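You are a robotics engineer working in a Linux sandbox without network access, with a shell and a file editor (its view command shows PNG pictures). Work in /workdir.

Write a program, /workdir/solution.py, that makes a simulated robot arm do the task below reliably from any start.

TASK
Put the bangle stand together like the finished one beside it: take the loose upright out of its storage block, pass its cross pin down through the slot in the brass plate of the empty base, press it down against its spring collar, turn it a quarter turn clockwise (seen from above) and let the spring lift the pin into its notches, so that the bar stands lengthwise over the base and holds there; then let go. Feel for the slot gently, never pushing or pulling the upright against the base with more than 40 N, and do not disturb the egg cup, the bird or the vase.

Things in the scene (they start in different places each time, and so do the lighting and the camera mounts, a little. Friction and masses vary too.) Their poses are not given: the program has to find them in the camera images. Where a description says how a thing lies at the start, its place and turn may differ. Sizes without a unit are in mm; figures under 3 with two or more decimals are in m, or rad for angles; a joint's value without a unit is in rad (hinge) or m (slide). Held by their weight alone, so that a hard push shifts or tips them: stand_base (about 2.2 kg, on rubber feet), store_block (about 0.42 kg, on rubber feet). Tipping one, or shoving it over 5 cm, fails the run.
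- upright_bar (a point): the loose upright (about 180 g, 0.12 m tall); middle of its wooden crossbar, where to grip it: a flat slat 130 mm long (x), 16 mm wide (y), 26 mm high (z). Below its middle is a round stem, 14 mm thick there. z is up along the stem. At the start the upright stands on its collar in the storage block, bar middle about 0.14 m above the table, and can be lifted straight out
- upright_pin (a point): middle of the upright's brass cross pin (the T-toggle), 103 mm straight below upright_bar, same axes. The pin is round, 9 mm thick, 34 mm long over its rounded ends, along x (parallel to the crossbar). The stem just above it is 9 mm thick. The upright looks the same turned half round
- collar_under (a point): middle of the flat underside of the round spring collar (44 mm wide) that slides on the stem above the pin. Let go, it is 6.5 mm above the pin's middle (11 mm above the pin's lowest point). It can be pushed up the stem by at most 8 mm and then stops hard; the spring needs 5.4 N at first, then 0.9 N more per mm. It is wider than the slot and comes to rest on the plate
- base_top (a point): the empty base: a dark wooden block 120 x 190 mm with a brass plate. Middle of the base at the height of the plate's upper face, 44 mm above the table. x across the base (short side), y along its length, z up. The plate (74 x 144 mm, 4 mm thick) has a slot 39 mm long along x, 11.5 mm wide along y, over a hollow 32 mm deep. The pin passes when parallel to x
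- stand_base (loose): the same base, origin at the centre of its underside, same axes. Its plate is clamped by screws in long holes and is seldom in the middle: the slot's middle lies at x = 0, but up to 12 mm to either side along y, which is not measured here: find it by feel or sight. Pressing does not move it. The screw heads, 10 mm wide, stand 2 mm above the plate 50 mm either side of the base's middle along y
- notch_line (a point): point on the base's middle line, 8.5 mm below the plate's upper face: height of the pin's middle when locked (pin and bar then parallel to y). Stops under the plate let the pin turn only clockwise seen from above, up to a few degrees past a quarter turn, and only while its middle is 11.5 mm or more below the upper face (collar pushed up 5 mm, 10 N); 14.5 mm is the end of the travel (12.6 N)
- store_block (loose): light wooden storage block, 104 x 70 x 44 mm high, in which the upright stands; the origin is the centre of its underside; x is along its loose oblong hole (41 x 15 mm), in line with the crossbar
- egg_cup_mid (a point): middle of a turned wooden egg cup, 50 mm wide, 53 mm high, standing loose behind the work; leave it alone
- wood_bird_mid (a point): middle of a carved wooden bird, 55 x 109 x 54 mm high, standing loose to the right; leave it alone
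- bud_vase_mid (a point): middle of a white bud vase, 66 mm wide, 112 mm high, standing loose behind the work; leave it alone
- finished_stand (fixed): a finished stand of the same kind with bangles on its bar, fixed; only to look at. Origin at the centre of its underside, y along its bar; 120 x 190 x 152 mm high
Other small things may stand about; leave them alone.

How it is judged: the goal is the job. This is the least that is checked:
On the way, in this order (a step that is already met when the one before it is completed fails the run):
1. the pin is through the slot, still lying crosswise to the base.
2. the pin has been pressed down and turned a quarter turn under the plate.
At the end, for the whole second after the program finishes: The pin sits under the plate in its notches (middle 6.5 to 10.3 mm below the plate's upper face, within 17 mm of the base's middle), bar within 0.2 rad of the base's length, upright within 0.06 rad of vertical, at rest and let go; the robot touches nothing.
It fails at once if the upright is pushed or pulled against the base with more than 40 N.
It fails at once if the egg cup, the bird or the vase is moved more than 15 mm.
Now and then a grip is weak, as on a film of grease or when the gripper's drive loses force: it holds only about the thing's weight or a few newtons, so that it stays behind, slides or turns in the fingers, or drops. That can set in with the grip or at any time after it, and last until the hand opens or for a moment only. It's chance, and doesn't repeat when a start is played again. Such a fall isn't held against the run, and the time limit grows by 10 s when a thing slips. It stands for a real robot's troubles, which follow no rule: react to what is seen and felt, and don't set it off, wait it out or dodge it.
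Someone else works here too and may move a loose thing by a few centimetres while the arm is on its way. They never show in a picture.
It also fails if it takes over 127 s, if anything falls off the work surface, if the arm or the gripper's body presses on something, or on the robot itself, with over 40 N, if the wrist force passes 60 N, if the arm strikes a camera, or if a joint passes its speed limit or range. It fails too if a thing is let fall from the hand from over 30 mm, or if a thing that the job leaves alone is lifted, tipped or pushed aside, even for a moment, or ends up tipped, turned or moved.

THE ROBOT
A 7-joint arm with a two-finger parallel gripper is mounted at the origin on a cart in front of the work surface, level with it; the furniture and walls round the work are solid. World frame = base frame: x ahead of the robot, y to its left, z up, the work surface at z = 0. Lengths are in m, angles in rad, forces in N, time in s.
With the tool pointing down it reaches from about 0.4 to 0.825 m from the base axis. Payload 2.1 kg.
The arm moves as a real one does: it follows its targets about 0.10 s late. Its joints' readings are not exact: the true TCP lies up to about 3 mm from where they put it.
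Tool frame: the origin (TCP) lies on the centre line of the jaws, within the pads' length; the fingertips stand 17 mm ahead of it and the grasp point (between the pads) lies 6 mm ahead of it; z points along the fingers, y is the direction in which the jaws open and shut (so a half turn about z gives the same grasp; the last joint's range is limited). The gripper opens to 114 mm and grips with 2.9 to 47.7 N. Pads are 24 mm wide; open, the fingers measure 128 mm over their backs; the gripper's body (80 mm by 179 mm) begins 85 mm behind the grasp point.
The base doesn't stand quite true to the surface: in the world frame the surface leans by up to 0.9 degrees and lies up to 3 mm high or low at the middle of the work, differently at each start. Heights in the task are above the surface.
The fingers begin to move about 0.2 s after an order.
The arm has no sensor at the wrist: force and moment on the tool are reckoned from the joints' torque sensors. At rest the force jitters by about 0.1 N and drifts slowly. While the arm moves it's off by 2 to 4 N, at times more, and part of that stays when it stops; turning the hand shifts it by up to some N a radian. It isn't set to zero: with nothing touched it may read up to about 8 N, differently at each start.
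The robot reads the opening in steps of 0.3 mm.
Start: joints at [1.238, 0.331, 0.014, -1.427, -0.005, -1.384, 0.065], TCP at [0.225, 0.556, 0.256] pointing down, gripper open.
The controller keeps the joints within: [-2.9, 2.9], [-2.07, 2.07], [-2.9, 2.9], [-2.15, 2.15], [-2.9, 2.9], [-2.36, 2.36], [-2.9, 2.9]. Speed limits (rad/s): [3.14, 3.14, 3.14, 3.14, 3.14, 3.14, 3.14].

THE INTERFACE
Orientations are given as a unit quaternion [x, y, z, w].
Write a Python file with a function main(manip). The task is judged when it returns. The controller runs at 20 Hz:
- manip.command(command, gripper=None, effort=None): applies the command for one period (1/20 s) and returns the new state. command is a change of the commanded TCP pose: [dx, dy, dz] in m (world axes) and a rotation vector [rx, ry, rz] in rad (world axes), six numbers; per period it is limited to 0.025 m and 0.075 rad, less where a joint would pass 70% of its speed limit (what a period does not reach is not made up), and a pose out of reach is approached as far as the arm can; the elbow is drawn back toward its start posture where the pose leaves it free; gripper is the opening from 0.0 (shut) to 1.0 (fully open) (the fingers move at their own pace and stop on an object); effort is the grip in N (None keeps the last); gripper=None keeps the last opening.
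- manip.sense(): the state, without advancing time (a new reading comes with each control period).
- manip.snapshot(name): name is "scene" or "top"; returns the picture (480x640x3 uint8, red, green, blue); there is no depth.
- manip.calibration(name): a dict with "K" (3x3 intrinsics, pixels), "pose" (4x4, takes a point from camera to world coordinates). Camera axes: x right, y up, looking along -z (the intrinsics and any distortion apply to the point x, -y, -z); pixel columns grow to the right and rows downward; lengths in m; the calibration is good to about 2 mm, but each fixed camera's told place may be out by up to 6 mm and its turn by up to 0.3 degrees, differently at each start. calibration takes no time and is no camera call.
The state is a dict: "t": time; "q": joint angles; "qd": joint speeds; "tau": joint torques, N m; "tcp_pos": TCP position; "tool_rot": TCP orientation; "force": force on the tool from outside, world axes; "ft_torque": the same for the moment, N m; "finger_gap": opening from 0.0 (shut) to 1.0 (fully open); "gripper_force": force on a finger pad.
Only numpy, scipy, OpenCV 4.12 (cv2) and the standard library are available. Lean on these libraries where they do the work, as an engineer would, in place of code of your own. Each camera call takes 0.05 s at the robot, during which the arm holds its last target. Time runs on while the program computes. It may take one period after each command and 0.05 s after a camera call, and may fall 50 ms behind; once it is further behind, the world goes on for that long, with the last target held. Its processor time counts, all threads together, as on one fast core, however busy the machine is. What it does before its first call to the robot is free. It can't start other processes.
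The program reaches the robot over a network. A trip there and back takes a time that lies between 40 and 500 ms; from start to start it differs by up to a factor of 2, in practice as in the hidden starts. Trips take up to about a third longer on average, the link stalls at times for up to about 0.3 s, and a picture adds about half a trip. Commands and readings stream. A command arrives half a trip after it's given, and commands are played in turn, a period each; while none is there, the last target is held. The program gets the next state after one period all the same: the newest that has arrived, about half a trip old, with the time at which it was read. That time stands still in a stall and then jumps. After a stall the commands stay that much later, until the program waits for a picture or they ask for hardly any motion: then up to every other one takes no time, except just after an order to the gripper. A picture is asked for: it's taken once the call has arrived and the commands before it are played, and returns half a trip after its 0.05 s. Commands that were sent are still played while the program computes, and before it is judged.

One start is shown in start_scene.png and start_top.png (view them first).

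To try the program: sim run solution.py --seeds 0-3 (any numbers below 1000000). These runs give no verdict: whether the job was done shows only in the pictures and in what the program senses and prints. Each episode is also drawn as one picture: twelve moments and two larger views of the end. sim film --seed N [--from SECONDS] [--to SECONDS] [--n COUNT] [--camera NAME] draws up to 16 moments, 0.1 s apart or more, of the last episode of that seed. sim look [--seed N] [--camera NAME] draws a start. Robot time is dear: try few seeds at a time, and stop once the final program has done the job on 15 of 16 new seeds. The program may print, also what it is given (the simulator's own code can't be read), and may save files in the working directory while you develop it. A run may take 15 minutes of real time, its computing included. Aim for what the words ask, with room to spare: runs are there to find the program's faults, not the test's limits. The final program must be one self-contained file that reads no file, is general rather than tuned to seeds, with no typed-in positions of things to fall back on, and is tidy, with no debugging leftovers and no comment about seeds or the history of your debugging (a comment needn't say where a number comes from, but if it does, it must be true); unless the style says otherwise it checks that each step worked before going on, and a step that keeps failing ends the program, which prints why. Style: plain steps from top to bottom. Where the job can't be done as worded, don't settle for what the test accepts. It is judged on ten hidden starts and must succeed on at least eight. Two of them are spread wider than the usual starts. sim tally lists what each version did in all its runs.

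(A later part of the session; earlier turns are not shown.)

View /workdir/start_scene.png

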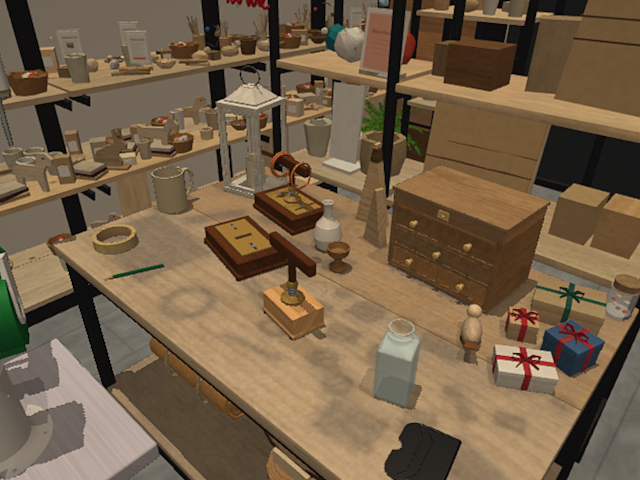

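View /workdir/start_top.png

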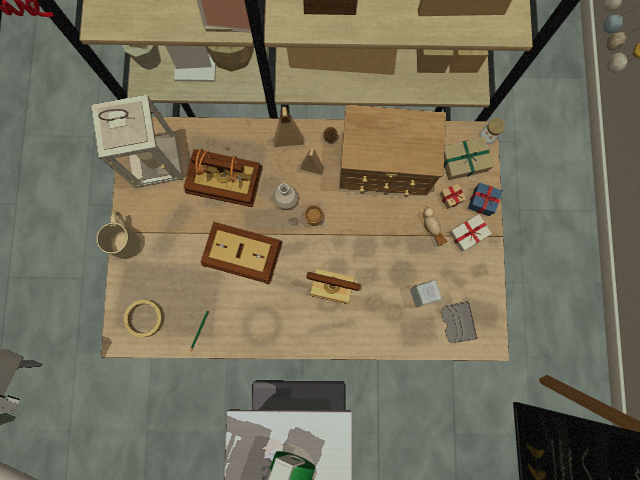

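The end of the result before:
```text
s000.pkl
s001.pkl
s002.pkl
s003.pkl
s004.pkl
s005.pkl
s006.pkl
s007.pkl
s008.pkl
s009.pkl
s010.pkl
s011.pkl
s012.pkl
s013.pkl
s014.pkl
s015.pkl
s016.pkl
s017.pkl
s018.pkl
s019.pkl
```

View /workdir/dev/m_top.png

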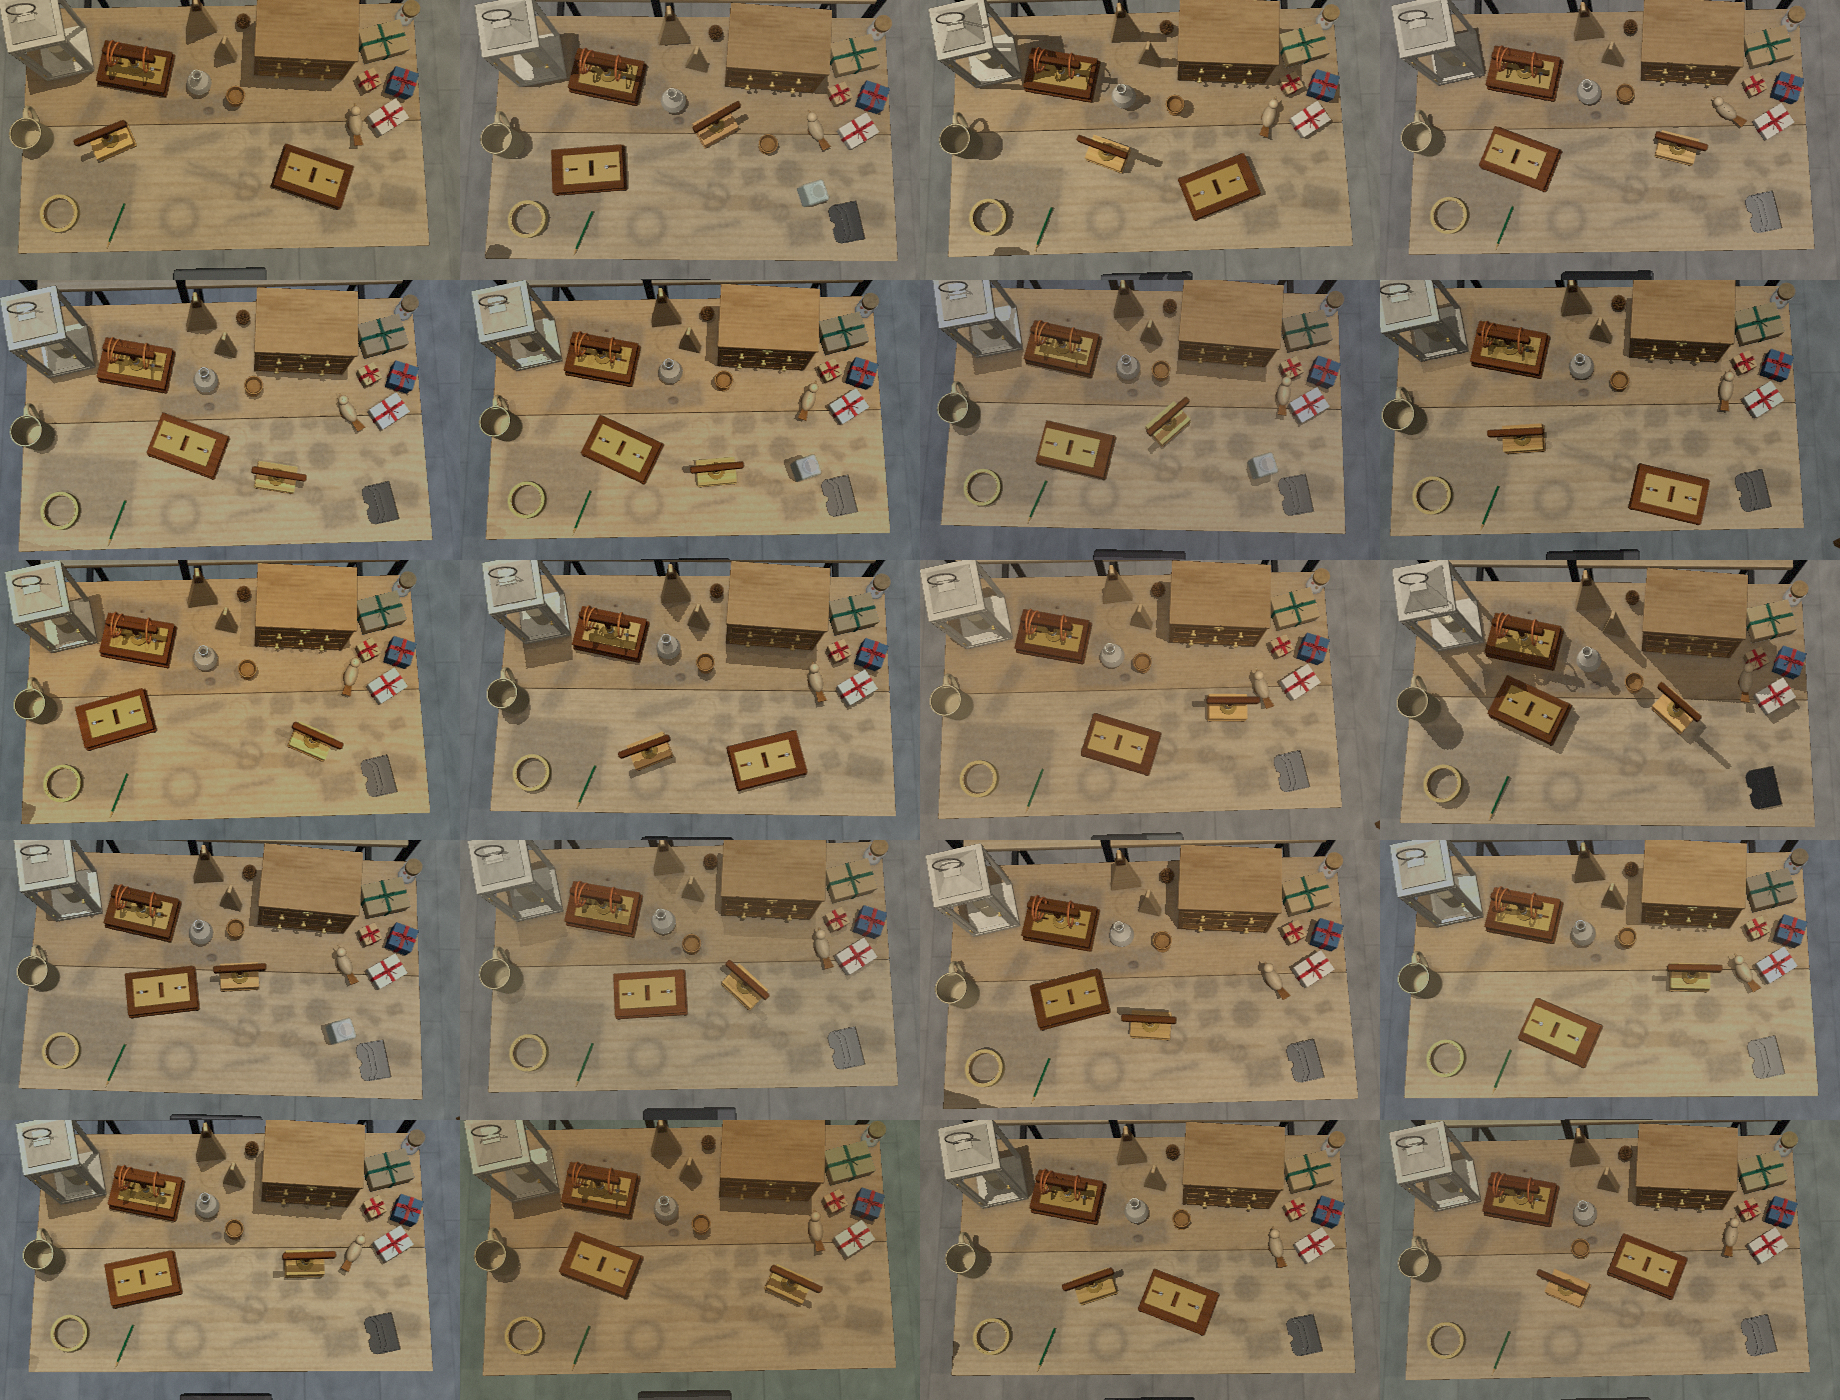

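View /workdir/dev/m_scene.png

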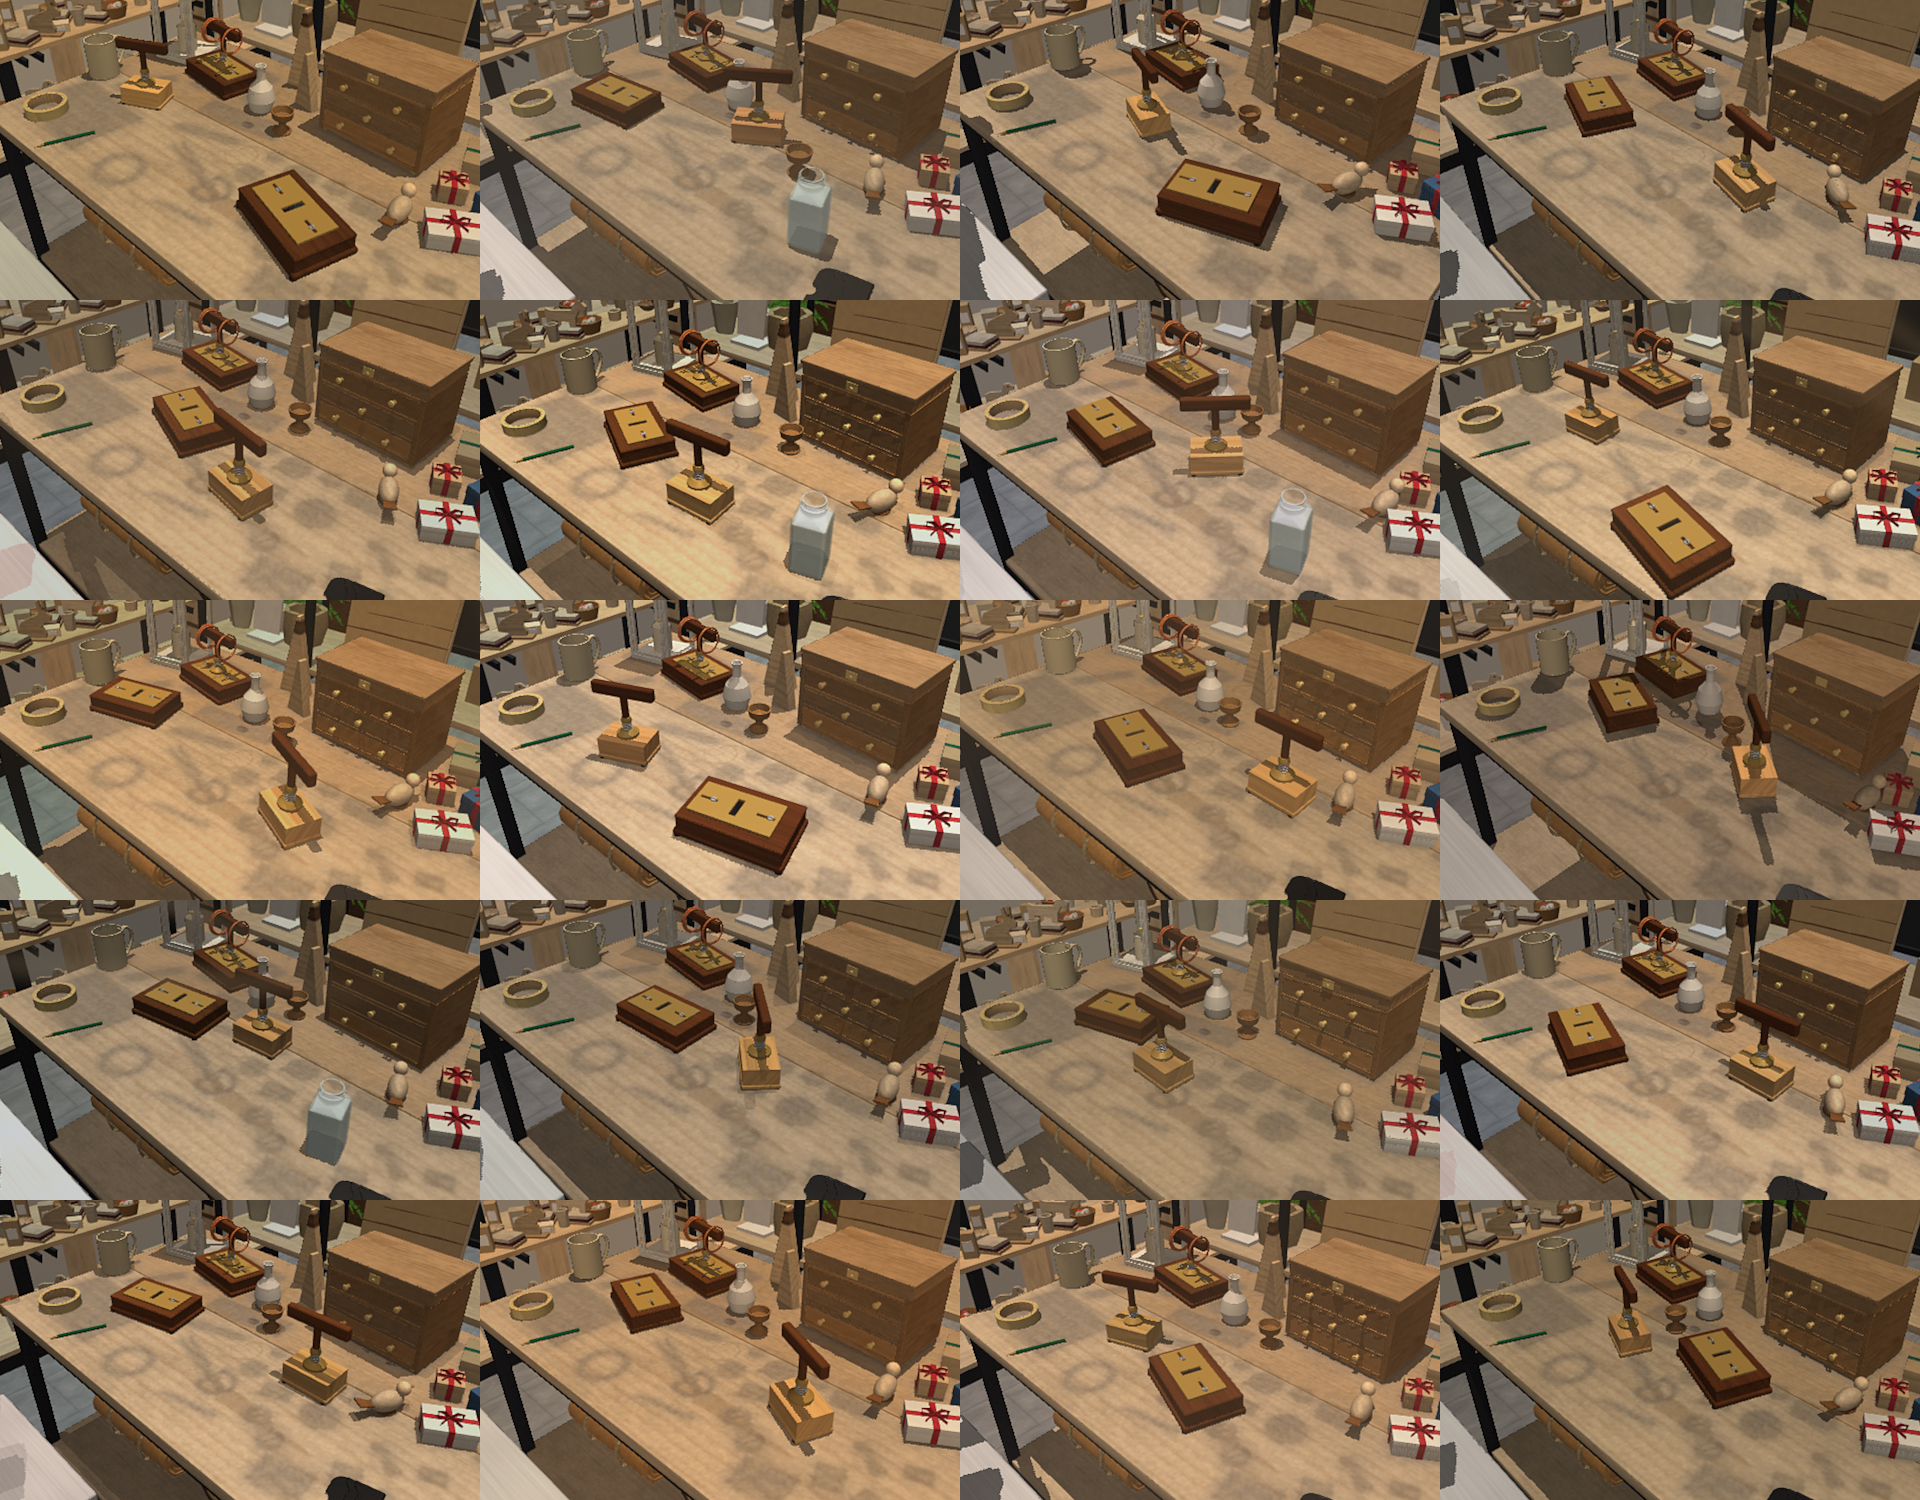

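```bash
cd /workdir; cat > dev/zoom.py <<'E'
import pickle,glob,cv2,numpy as np
D=[pickle.load(open(f,'rb')) for f in sorted(glob.glob('data/s*.pkl'))]
def z(im,x,y,w=150,h=120,k=6): return cv2.resize(im[y:y+h,x:x+w],None,fx=k,fy=k,interpolation=cv2.INTER_CUBIC)
a=np.hstack([z(D[9]['scene'],240,300),z(D[9]['scene'],130,200)])
b=np.hstack([z(D[9]['top'],310,250),z(D[9]['top'],190,240)])
cv2.imwrite('dev/z.png',np.vstack([a,b])[...,::-1])
E
python3 dev/zoom.py
```

View /workdir/dev/z.png

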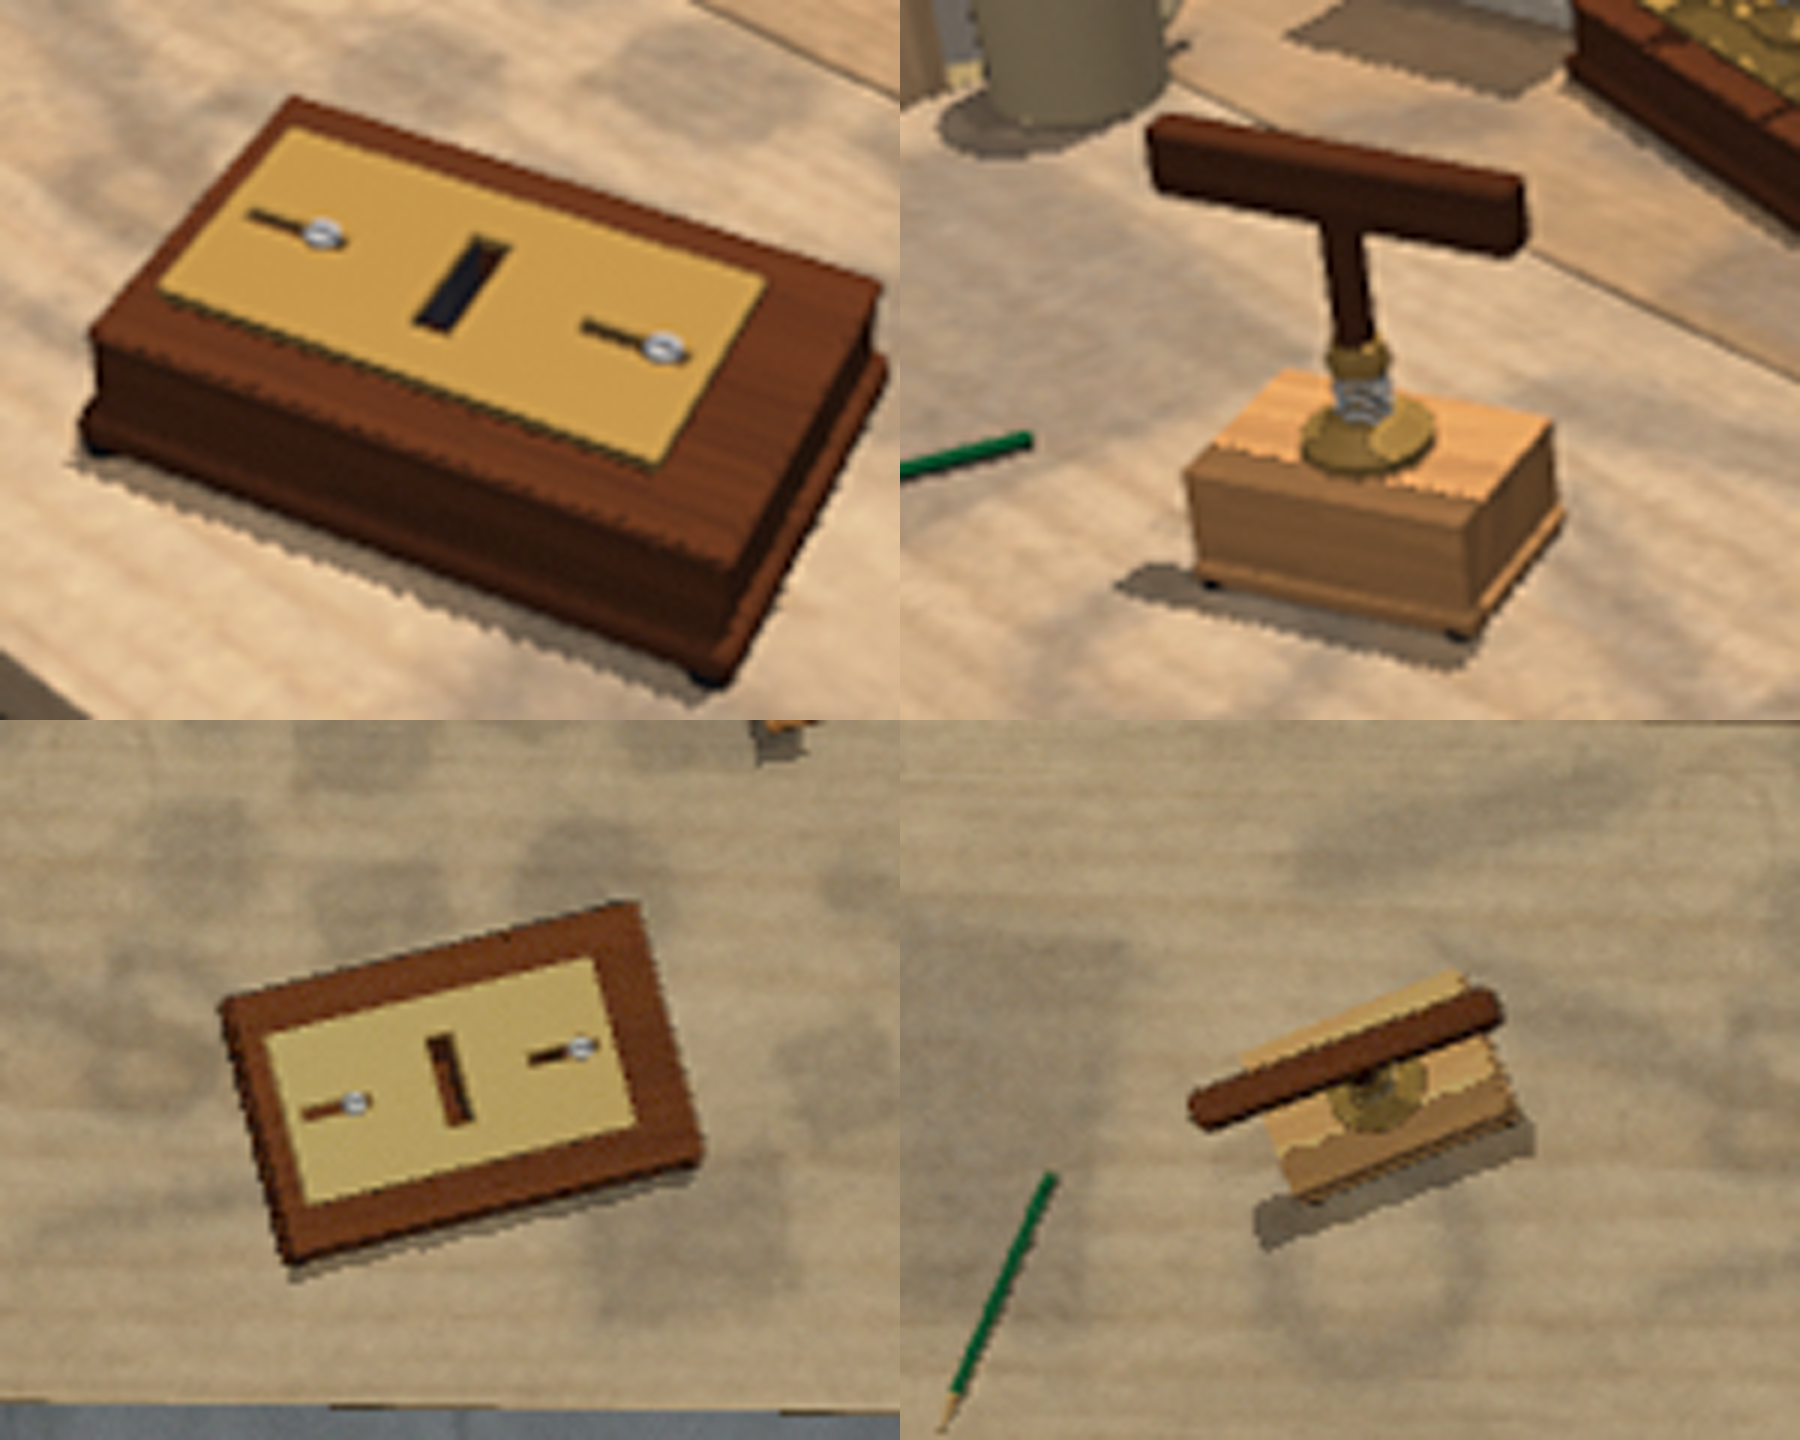

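```bash
cd /workdir; cat > dev/red.py <<'E'
import pickle,glob,cv2,numpy as np
D=[pickle.load(open(f,'rb')) for f in sorted(glob.glob('data/s*.pkl'))]
def red(im):
    f=im.astype(np.float32)+4
    r=np.log(f[...,0]/f[...,1]); m=np.median(r[200:360,160:480]); print(round(m,2),end=' ')
    return cv2.applyColorMap(np.uint8(np.clip((r-m)/0.6,0,1)*255),cv2.COLORMAP_JET)
S=[1,2,6,11,13,15,17,14]
ims=[red(D[i]['top'])[110:410,60:540] for i in S]+[red(D[i]['scene'])[140:440,60:540] for i in S]
cv2.imwrite('dev/z.png',np.vstack([np.hstack(ims[i:i+4]) for i in range(0,16,4)]))
E
python3 dev/red.py
```

View /workdir/dev/z.png

```text
0.13 0.13 0.12 0.13 0.11 0.12 0.18 0.14 0.17 0.21 0.22 0.2 0.19 0.21 0.25 0.21
```

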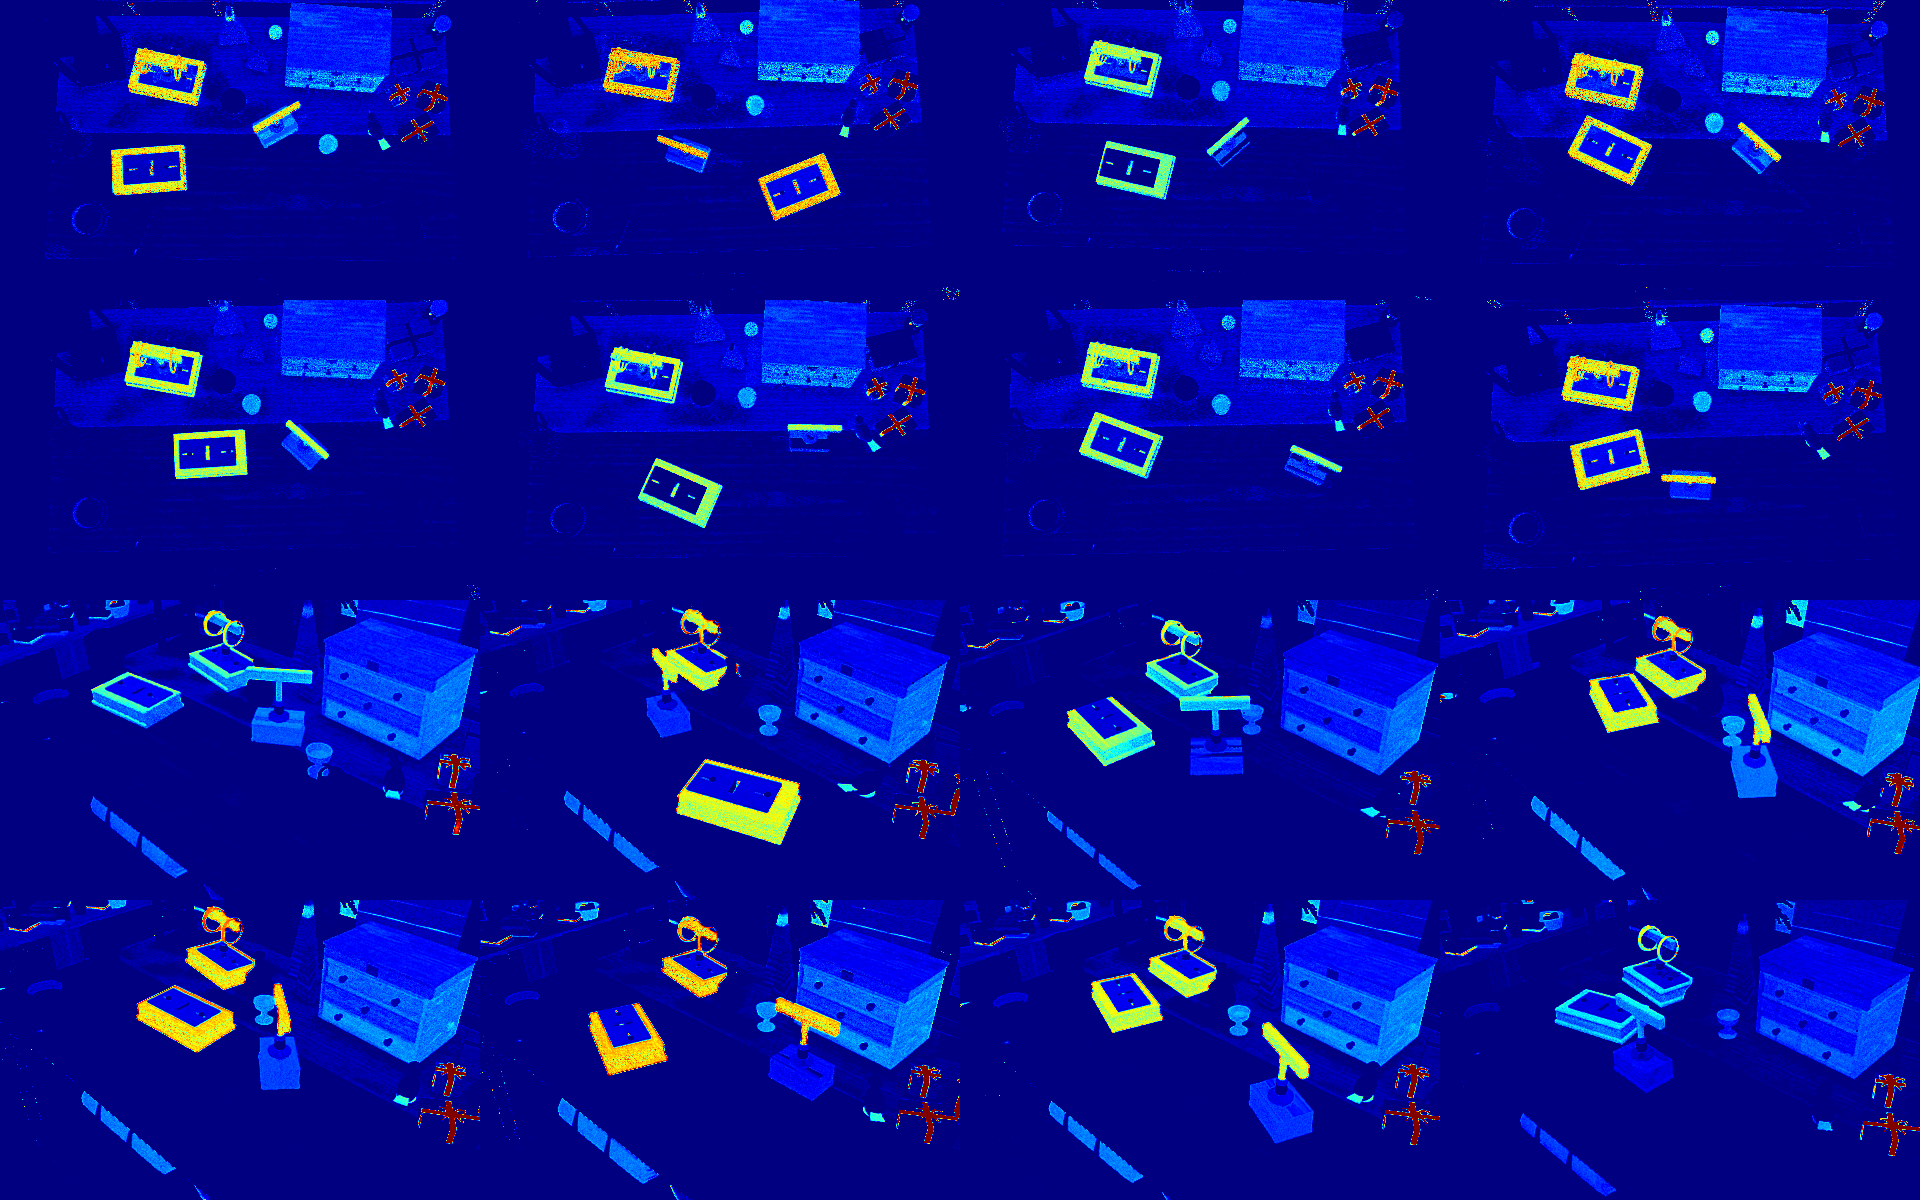

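```bash
cd /workdir; cat > dev/vis.py <<'E'
import numpy as np, cv2
from scipy.ndimage import map_coordinates
from scipy.optimize import least_squares
from scipy.spatial.transform import Rotation

PLATE_Z = 0.044
BAR_Z = 0.1405

def pose_of(pos, rotvec=(0, 0, 0)):
    pose = np.eye(4)
    pose[:3, :3] = cv2.Rodrigues(np.asarray(rotvec, float))[0]
    pose[:3, 3] = pos
    return pose
def apply(pose, points):
    return points @ pose[:3, :3].T + pose[:3, 3]
def yaw_of(pose): return np.arctan2(pose[1,0],pose[0,0])
def box(x, y, z0, z1):
    return np.array([[i * x / 2, j * y / 2, z] for i in (-1, 1) for j in (-1, 1) for z in {z0, z1}])
def cylinder(d, z0, z1):
    a = np.linspace(0, 2 * np.pi, 20, endpoint=False)
    return np.vstack([np.c_[d / 2 * np.cos(a), d / 2 * np.sin(a), np.full(20, z)] for z in (z0, z1)])

BAR = np.vstack([box(0.130, 0.012, -0.011, 0.011), box(0.126, 0.016, -0.011, 0.011), box(0.126, 0.012, -0.013, 0.013)])
STEM = cylinder(0.014, -0.066, -0.013)
FERRULE = cylinder(0.020, -0.090, -0.066)
COLLAR = cylinder(0.044, -0.0965, -0.093)
UPRIGHT = [(BAR, 1), (STEM, 1), (FERRULE, 0), (COLLAR, 0)]
PLATE = [(box(0.074, 0.144, 0, 0), -1)]
SLOT = [(box(0.039, 0.0115, 0, 0), 1)]

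class View:
    def __init__(self, image, cal):
        self.rgb=image
        self.K, self.pose = cal["K"], cal["pose"]
        self.inv = np.linalg.inv(self.pose)
        rgb = image.astype(np.float32) + 4
        red = np.log(rgb[..., 0] / rgb[..., 1])
        self.red = np.clip(red - np.median(red[200:360, 160:480]), 0, 0.45)
        self.green = rgb[..., 1]
    def project(self, points):
        p = (apply(self.inv, points) * [1, -1, -1]) @ self.K.T
        return p[:, :2] / p[:, 2:]
    def plan(self, z, origin, size, step):
        corners = np.array([[0, 0], [1, 0], [1, 1], [0, 1]]) * size
        px = self.project(np.c_[origin + corners * step, np.full(4, z)])
        H = cv2.getPerspectiveTransform(np.float32(px), np.float32(corners))
        return cv2.warpPerspective(self.red, H, tuple(size))

def search(view, z, rects, half, n=4):
    step=0.004; origin=np.array([0.2,-0.6]); size=np.array([200,300])
    plan=view.plan(z,origin,size,step)
    k=int(half/step)
    best=None
    gx,gy=np.meshgrid(np.arange(-k,k+1)*step,np.arange(-k,k+1)*step)
    scores=[];yaws=np.radians(np.arange(-90,90,5))
    for yaw in yaws:
        u=gx*np.cos(yaw)+gy*np.sin(yaw); v=-gx*np.sin(yaw)+gy*np.cos(yaw)
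        t=sum(w*np.clip((a/2-abs(u))/step+.5,0,1)*np.clip((b/2-abs(v))/step+.5,0,1) for a,b,w in rects)
        scores.append(cv2.matchTemplate(plan,np.float32(t),cv2.TM_CCOEFF_NORMED))
    scores=np.array(scores); m=scores.max(0); out=[]
    for _ in range(n):
        r,c=np.unravel_index(m.argmax(),m.shape)
        out.append((m[r,c],pose_of([*(origin+(np.array([c,r])+k)*step),z],[0,0,yaws[scores[:,r,c].argmax()]])))
        cv2.circle(m,(int(c),int(r)),12,-1,-1)
    return out

def outline(view, parts, pose, hide=()):
    hulls=[]
    for verts,_ in parts:
        px=view.project(apply(pose,verts))
        idx=cv2.convexHull(np.float32(px),returnPoints=False)[:,0]
        hulls.append((verts[idx],px[idx]))
    covers=[np.float32(px) for _,px in hulls]+[cv2.convexHull(np.float32(view.project(h))) for h in hide]
    P,N,S=[],[],[]
    for i,((verts,px),(_,sign)) in enumerate(zip(hulls,parts)):
        d=np.roll(px,-1,0)-px; L=np.linalg.norm(d,axis=1); cum=np.r_[0,np.cumsum(L)]
        s=np.arange(0.5,cum[-1],1.5); e=np.searchsorted(cum,s,side='right')-1; f=((s-cum[e])/L[e])[:,None]
        p=verts[e]+f*(np.roll(verts,-1,0)-verts)[e]; q=px[e]+f*d[e]
        n=d[e][:,::-1]*[1,-1]/L[e][:,None]
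        keep=np.array([all(cv2.pointPolygonTest(c,(float(x),float(y)),True)<-1.5 for j,c in enumerate(covers) if j!=i) for x,y in q])
        P.append(p[keep]);N.append(n[keep]);S.append(np.full(keep.sum(),sign))
    return np.vstack(P),np.vstack(N),np.concatenate(S)

def edges(view, px, normals, signs, reach):
    t=np.arange(-reach-1,reach+1.01,0.25)
    line=px[:,None]+t[None,:,None]*normals[:,None]
    g=map_coordinates(view.green,[line[...,1],line[...,0]],order=1,mode='nearest')
    step=(g[:,8:]-g[:,:-8]); mean=(g[:,8:]+g[:,:-8])/2; t=t[4:-4]
    step=np.where(signs[:,None]==0,abs(step),step*signs[:,None])
    k=(step*np.exp(-0.3*(t/reach)**2)).argmax(1); rows=np.arange(len(k))
    top=step[rows,k]
    w=np.clip(step-0.6*top[:,None],0,None)*(abs(t-t[k][:,None])<=1.25)+1e-9
    return (w*t).sum(1)/w.sum(1), (top>0.18*mean[rows,k])&(top>6)&(k>0)&(k<len(t)-1)

def fit(views, models, place, x0, sigma, hide=(), reaches=(5,3,2,1.5)):
    x=np.array(x0,float)
    for reach in reaches:
        data=[];total=0
        for view in views:
            for parts in models:
                P,N,S=outline(view,parts,place(x),hide)
                px=view.project(apply(place(x),P))
                off,ok=edges(view,px,N,S,reach); total+=len(ok)
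                data.append((view,P[ok],N[ok],(px+off[:,None]*N)[ok]))
        def res(x):
            pose=place(x)
            return np.concatenate([((v.project(apply(pose,P))-q)*N).sum(1) for v,P,N,q in data]+[(x-x0)/sigma])
        r=least_squares(res,x,loss='cauchy',f_scale=reach/4,x_scale=sigma,max_nfev=12); x=r.x
    return x,(abs(r.fun[:-len(x)])<0.7).sum()/max(total,1),data

def flat(z): return lambda x: pose_of([x[0],x[1],z],[0,0,x[2]])
def draw(view,models,pose,data=None,k=6,half=55):
    c=view.project(pose[None,:3,3])[0].round().astype(int)
    M=np.float32([[k,0,k*(half-c[0])],[0,k,k*(half-c[1])]])
    im=cv2.warpAffine(view.rgb,M,(2*half*k,2*half*k),flags=cv2.INTER_CUBIC)
    for parts in models:
        P,N,S=outline(view,parts,pose)
        for p in view.project(apply(pose,P)): cv2.circle(im,tuple(int(round(a)) for a in M@np.r_[p,1]),1,(0,255,255),-1)
    for v,P,N,q in data or []:
        if v is view:
            for p in q: cv2.circle(im,tuple(int(round(a)) for a in M@np.r_[p,1]),1,(255,0,255),-1)
    return im
E
cat > dev/t1.py <<'E'
import sys; sys.path.insert(0,'dev')
from vis import *; import pickle,glob,time
np.set_printoptions(precision=1,suppress=True,linewidth=200)
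ims=[]
for i,f in enumerate(sorted(glob.glob('data/s*.pkl'))):
    d=pickle.load(open(f,'rb')); t0=time.process_time()
    top=View(d['top'],d['top_cal']); sc=View(d['scene'],d['scene_cal'])
    B=search(top,PLATE_Z,[(0.12,0.19,1),(0.074,0.144,-1),(0.039,0.0115,1)],0.11)
    U=search(top,BAR_Z,[(0.13,0.02,1)],0.075)
    t1=time.process_time()
    row=[];out=''
    for c,models,z in ((B,[PLATE,SLOT],PLATE_Z),(U,[UPRIGHT],BAR_Z)):
        p=c[0][1]; x0=np.r_[p[:2,3],yaw_of(p)]; sg=np.array([.02,.02,.3])
        xt,qt,dt=fit([top],models,flat(z),x0,sg)
        xs,qs,ds=fit([sc],models,flat(z),xt,sg,reaches=(8,5,3,2,1.5))
        out+=' | %.2f %.2f q %.2f %.2f %s d %s'%(c[0][0],c[1][0],qt,qs,xt*[1e3,1e3,57.3],(xs-xt)*[1e3,1e3,57.3])
        row+=[draw(top,models,flat(z)(xt),dt,4),draw(sc,models,flat(z)(xs),ds,4)]
    print(i,out,'%.2f %.2f'%(t1-t0,time.process_time()-t1)); ims.append(np.hstack(row))
cv2.imwrite('dev/z.png',np.vstack([ims[i] for i in (2,9,11,14)])[...,::-1])
E
OMP_NUM_THREADS=1 python3 dev/t1.py
```

View /workdir/dev/z.png

```text
0  | 0.92 0.78 q 1.00 0.96 [ 461.6 -261.1  -19.9] d [ 6.4 -7.9  0.1] | 0.90 0.72 q 0.89 0.82 [563.3 254.  -68.5] d [ 6.3 -6.1 -0.6] 0.14 0.14
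1  | 0.88 0.78 q 1.00 0.79 [515.9 218.1   4.5] d [ 5.1 12.  -0.6] | 1.00 0.86 q 0.00 0.15 [320. 516.   0.] d [ -2.    1.7 -16.7] 0.12 0.14
2  | 0.88 0.78 q 1.00 1.00 [ 445.6 -215.4   19.7] d [-10.6   0.1  -0.4] | 0.90 0.71 q 0.93 0.74 [542.8  66.1  68. ] d [-5.7  6.  -0.8] 0.12 0.14
3  | 0.82 0.79 q 1.00 0.92 [528.7 199.4 -21. ] d [-5.1 -0.9 -0.1] | 0.90 0.77 q 0.99 0.72 [ 546.  -222.    74.3] d [-4.9  2.9 -0.9] 0.12 0.14
4  | 0.82 0.79 q 1.00 0.94 [537.6  60.8 -21.9] d [3.6 4.1 0.5] | 0.93 0.76 q 0.87 0.81 [ 445.3 -169.4   79.1] d [7.5 4.8 0.6] 0.12 0.13
5  | 0.92 0.79 q 1.00 0.93 [509.9 130.6 -26. ] d [1.3 1.9 0.3] | 0.93 0.72 q 0.95 0.90 [ 445.  -115.7  -85.5] d [ 1.2 -1.  -0.3] 0.11 0.14
6  | 0.79 0.77 q 1.00 0.83 [488.  151.7 -11.5] d [ 6.6 12.9 -0. ] | 0.83 0.82 q 0.91 0.77 [ 559.6 -102.7  -47.3] d [ 8.1 11.7 -1.8] 0.12 0.16
7  | 0.91 0.79 q 1.00 0.97 [ 375.3 -223.1  -14. ] d [-7.  -2.2 -0.7] | 0.86 0.72 q 0.98 0.91 [522.5 150.3 -88. ] d [ 1.3  5.2 -0.8] 0.12 0.15
8  | 0.90 0.79 q 1.00 0.97 [547.5 238.4  14.7] d [4.  0.8 0.3] | 0.94 0.73 q 0.99 0.82 [ 472.9 -266.4   64.2] d [ 7.2  3.6 -0.8] 0.11 0.15
9  | 0.90 0.80 q 1.00 0.89 [ 426.4 -224.5   14.2] d [-6.4  3.2  0.1] | 0.86 0.75 q 0.83 0.92 [449.6  74.6 -69.4] d [-6.9  6.6 -0.7] 0.12 0.14
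10  | 0.86 0.77 q 1.00 0.90 [465.1  17.7 -18.3] d [ 8.1  7.2 -0.3] | 0.88 0.72 q 0.80 0.91 [ 551.7 -272.1  -91.5] d [ 8.5  4.  -0.5] 0.12 0.15
11  | 0.92 0.76 q 1.00 0.99 [562.2 160.7 -24.3] d [-4.6 -8.5  0.3] | 0.87 0.70 q 0.91 0.65 [ 564.8 -212.1   48.4] d [-0.2 -2.6 -0.6] 0.12 0.16
12  | 0.89 0.77 q 1.00 0.98 [545.5 127.6   8.2] d [-2.9 -8.5  0.9] | 0.91 0.89 q 0.93 0.76 [587.6 -76.7 -85.5] d [ 1.3 -4.2 -0.3] 0.11 0.14
13  | 0.87 0.77 q 1.00 0.99 [532.9  71.4   2.4] d [-3.5  1.4 -0.1] | 1.00 0.87 q 0.00 0.15 [380. 524.  30.] d [-8.3 -6.6 -5.5] 0.11 0.14
14  | 0.88 0.78 q 1.00 0.71 [552.1 163.   13.3] d [ 0.8  0.6 -0.5] | 1.00 0.89 q 0.00 0.15 [312. 512. -35.] d [  3.    5.5 -13.7] 0.11 0.13
15  | 0.79 0.79 q 1.00 0.82 [448.3 100.4 -23.4] d [ 1.  -8.3 -0.5] | 0.86 0.73 q 0.96 0.79 [ 583.5 -245.   -91.6] d [ -4.2 -11.2  -1.5] 0.11 0.14
16  | 0.89 0.79 q 1.00 0.98 [521.6 184.2  11.9] d [ 7.2  8.  -0.2] | 0.89 0.71 q 0.89 0.47 [ 560.3 -241.   -88.1] d [ -0.7   3.5 -10. ] 0.10 0.14
17  | 0.92 0.78 q 1.00 0.82 [552.2 183.3 -21.6] d [9.6 7.  0.2] | 0.85 0.69 q 0.92 0.80 [ 491.9 -295.3   64. ] d [ 7.3  0.4 -0.6] 0.12 0.14
18  | 0.82 0.78 q 1.00 0.99 [473.  -97.1 -21.6] d [ 0.3 -9.1 -0.3] | 0.92 0.74 q 0.92 0.84 [511.6 113.5 -71.1] d [ 3.6 -3.9 -0.3] 0.11 0.14
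19  | 0.87 0.79 q 1.00 0.97 [ 571.5 -141.8  -22.6] d [-12.6  -8.6  -0.1] | 0.82 0.69 q 0.86 0.77 [511.7  67.7  65.9] d [-10.   -6.2  -0.9] 0.11 0.14
```

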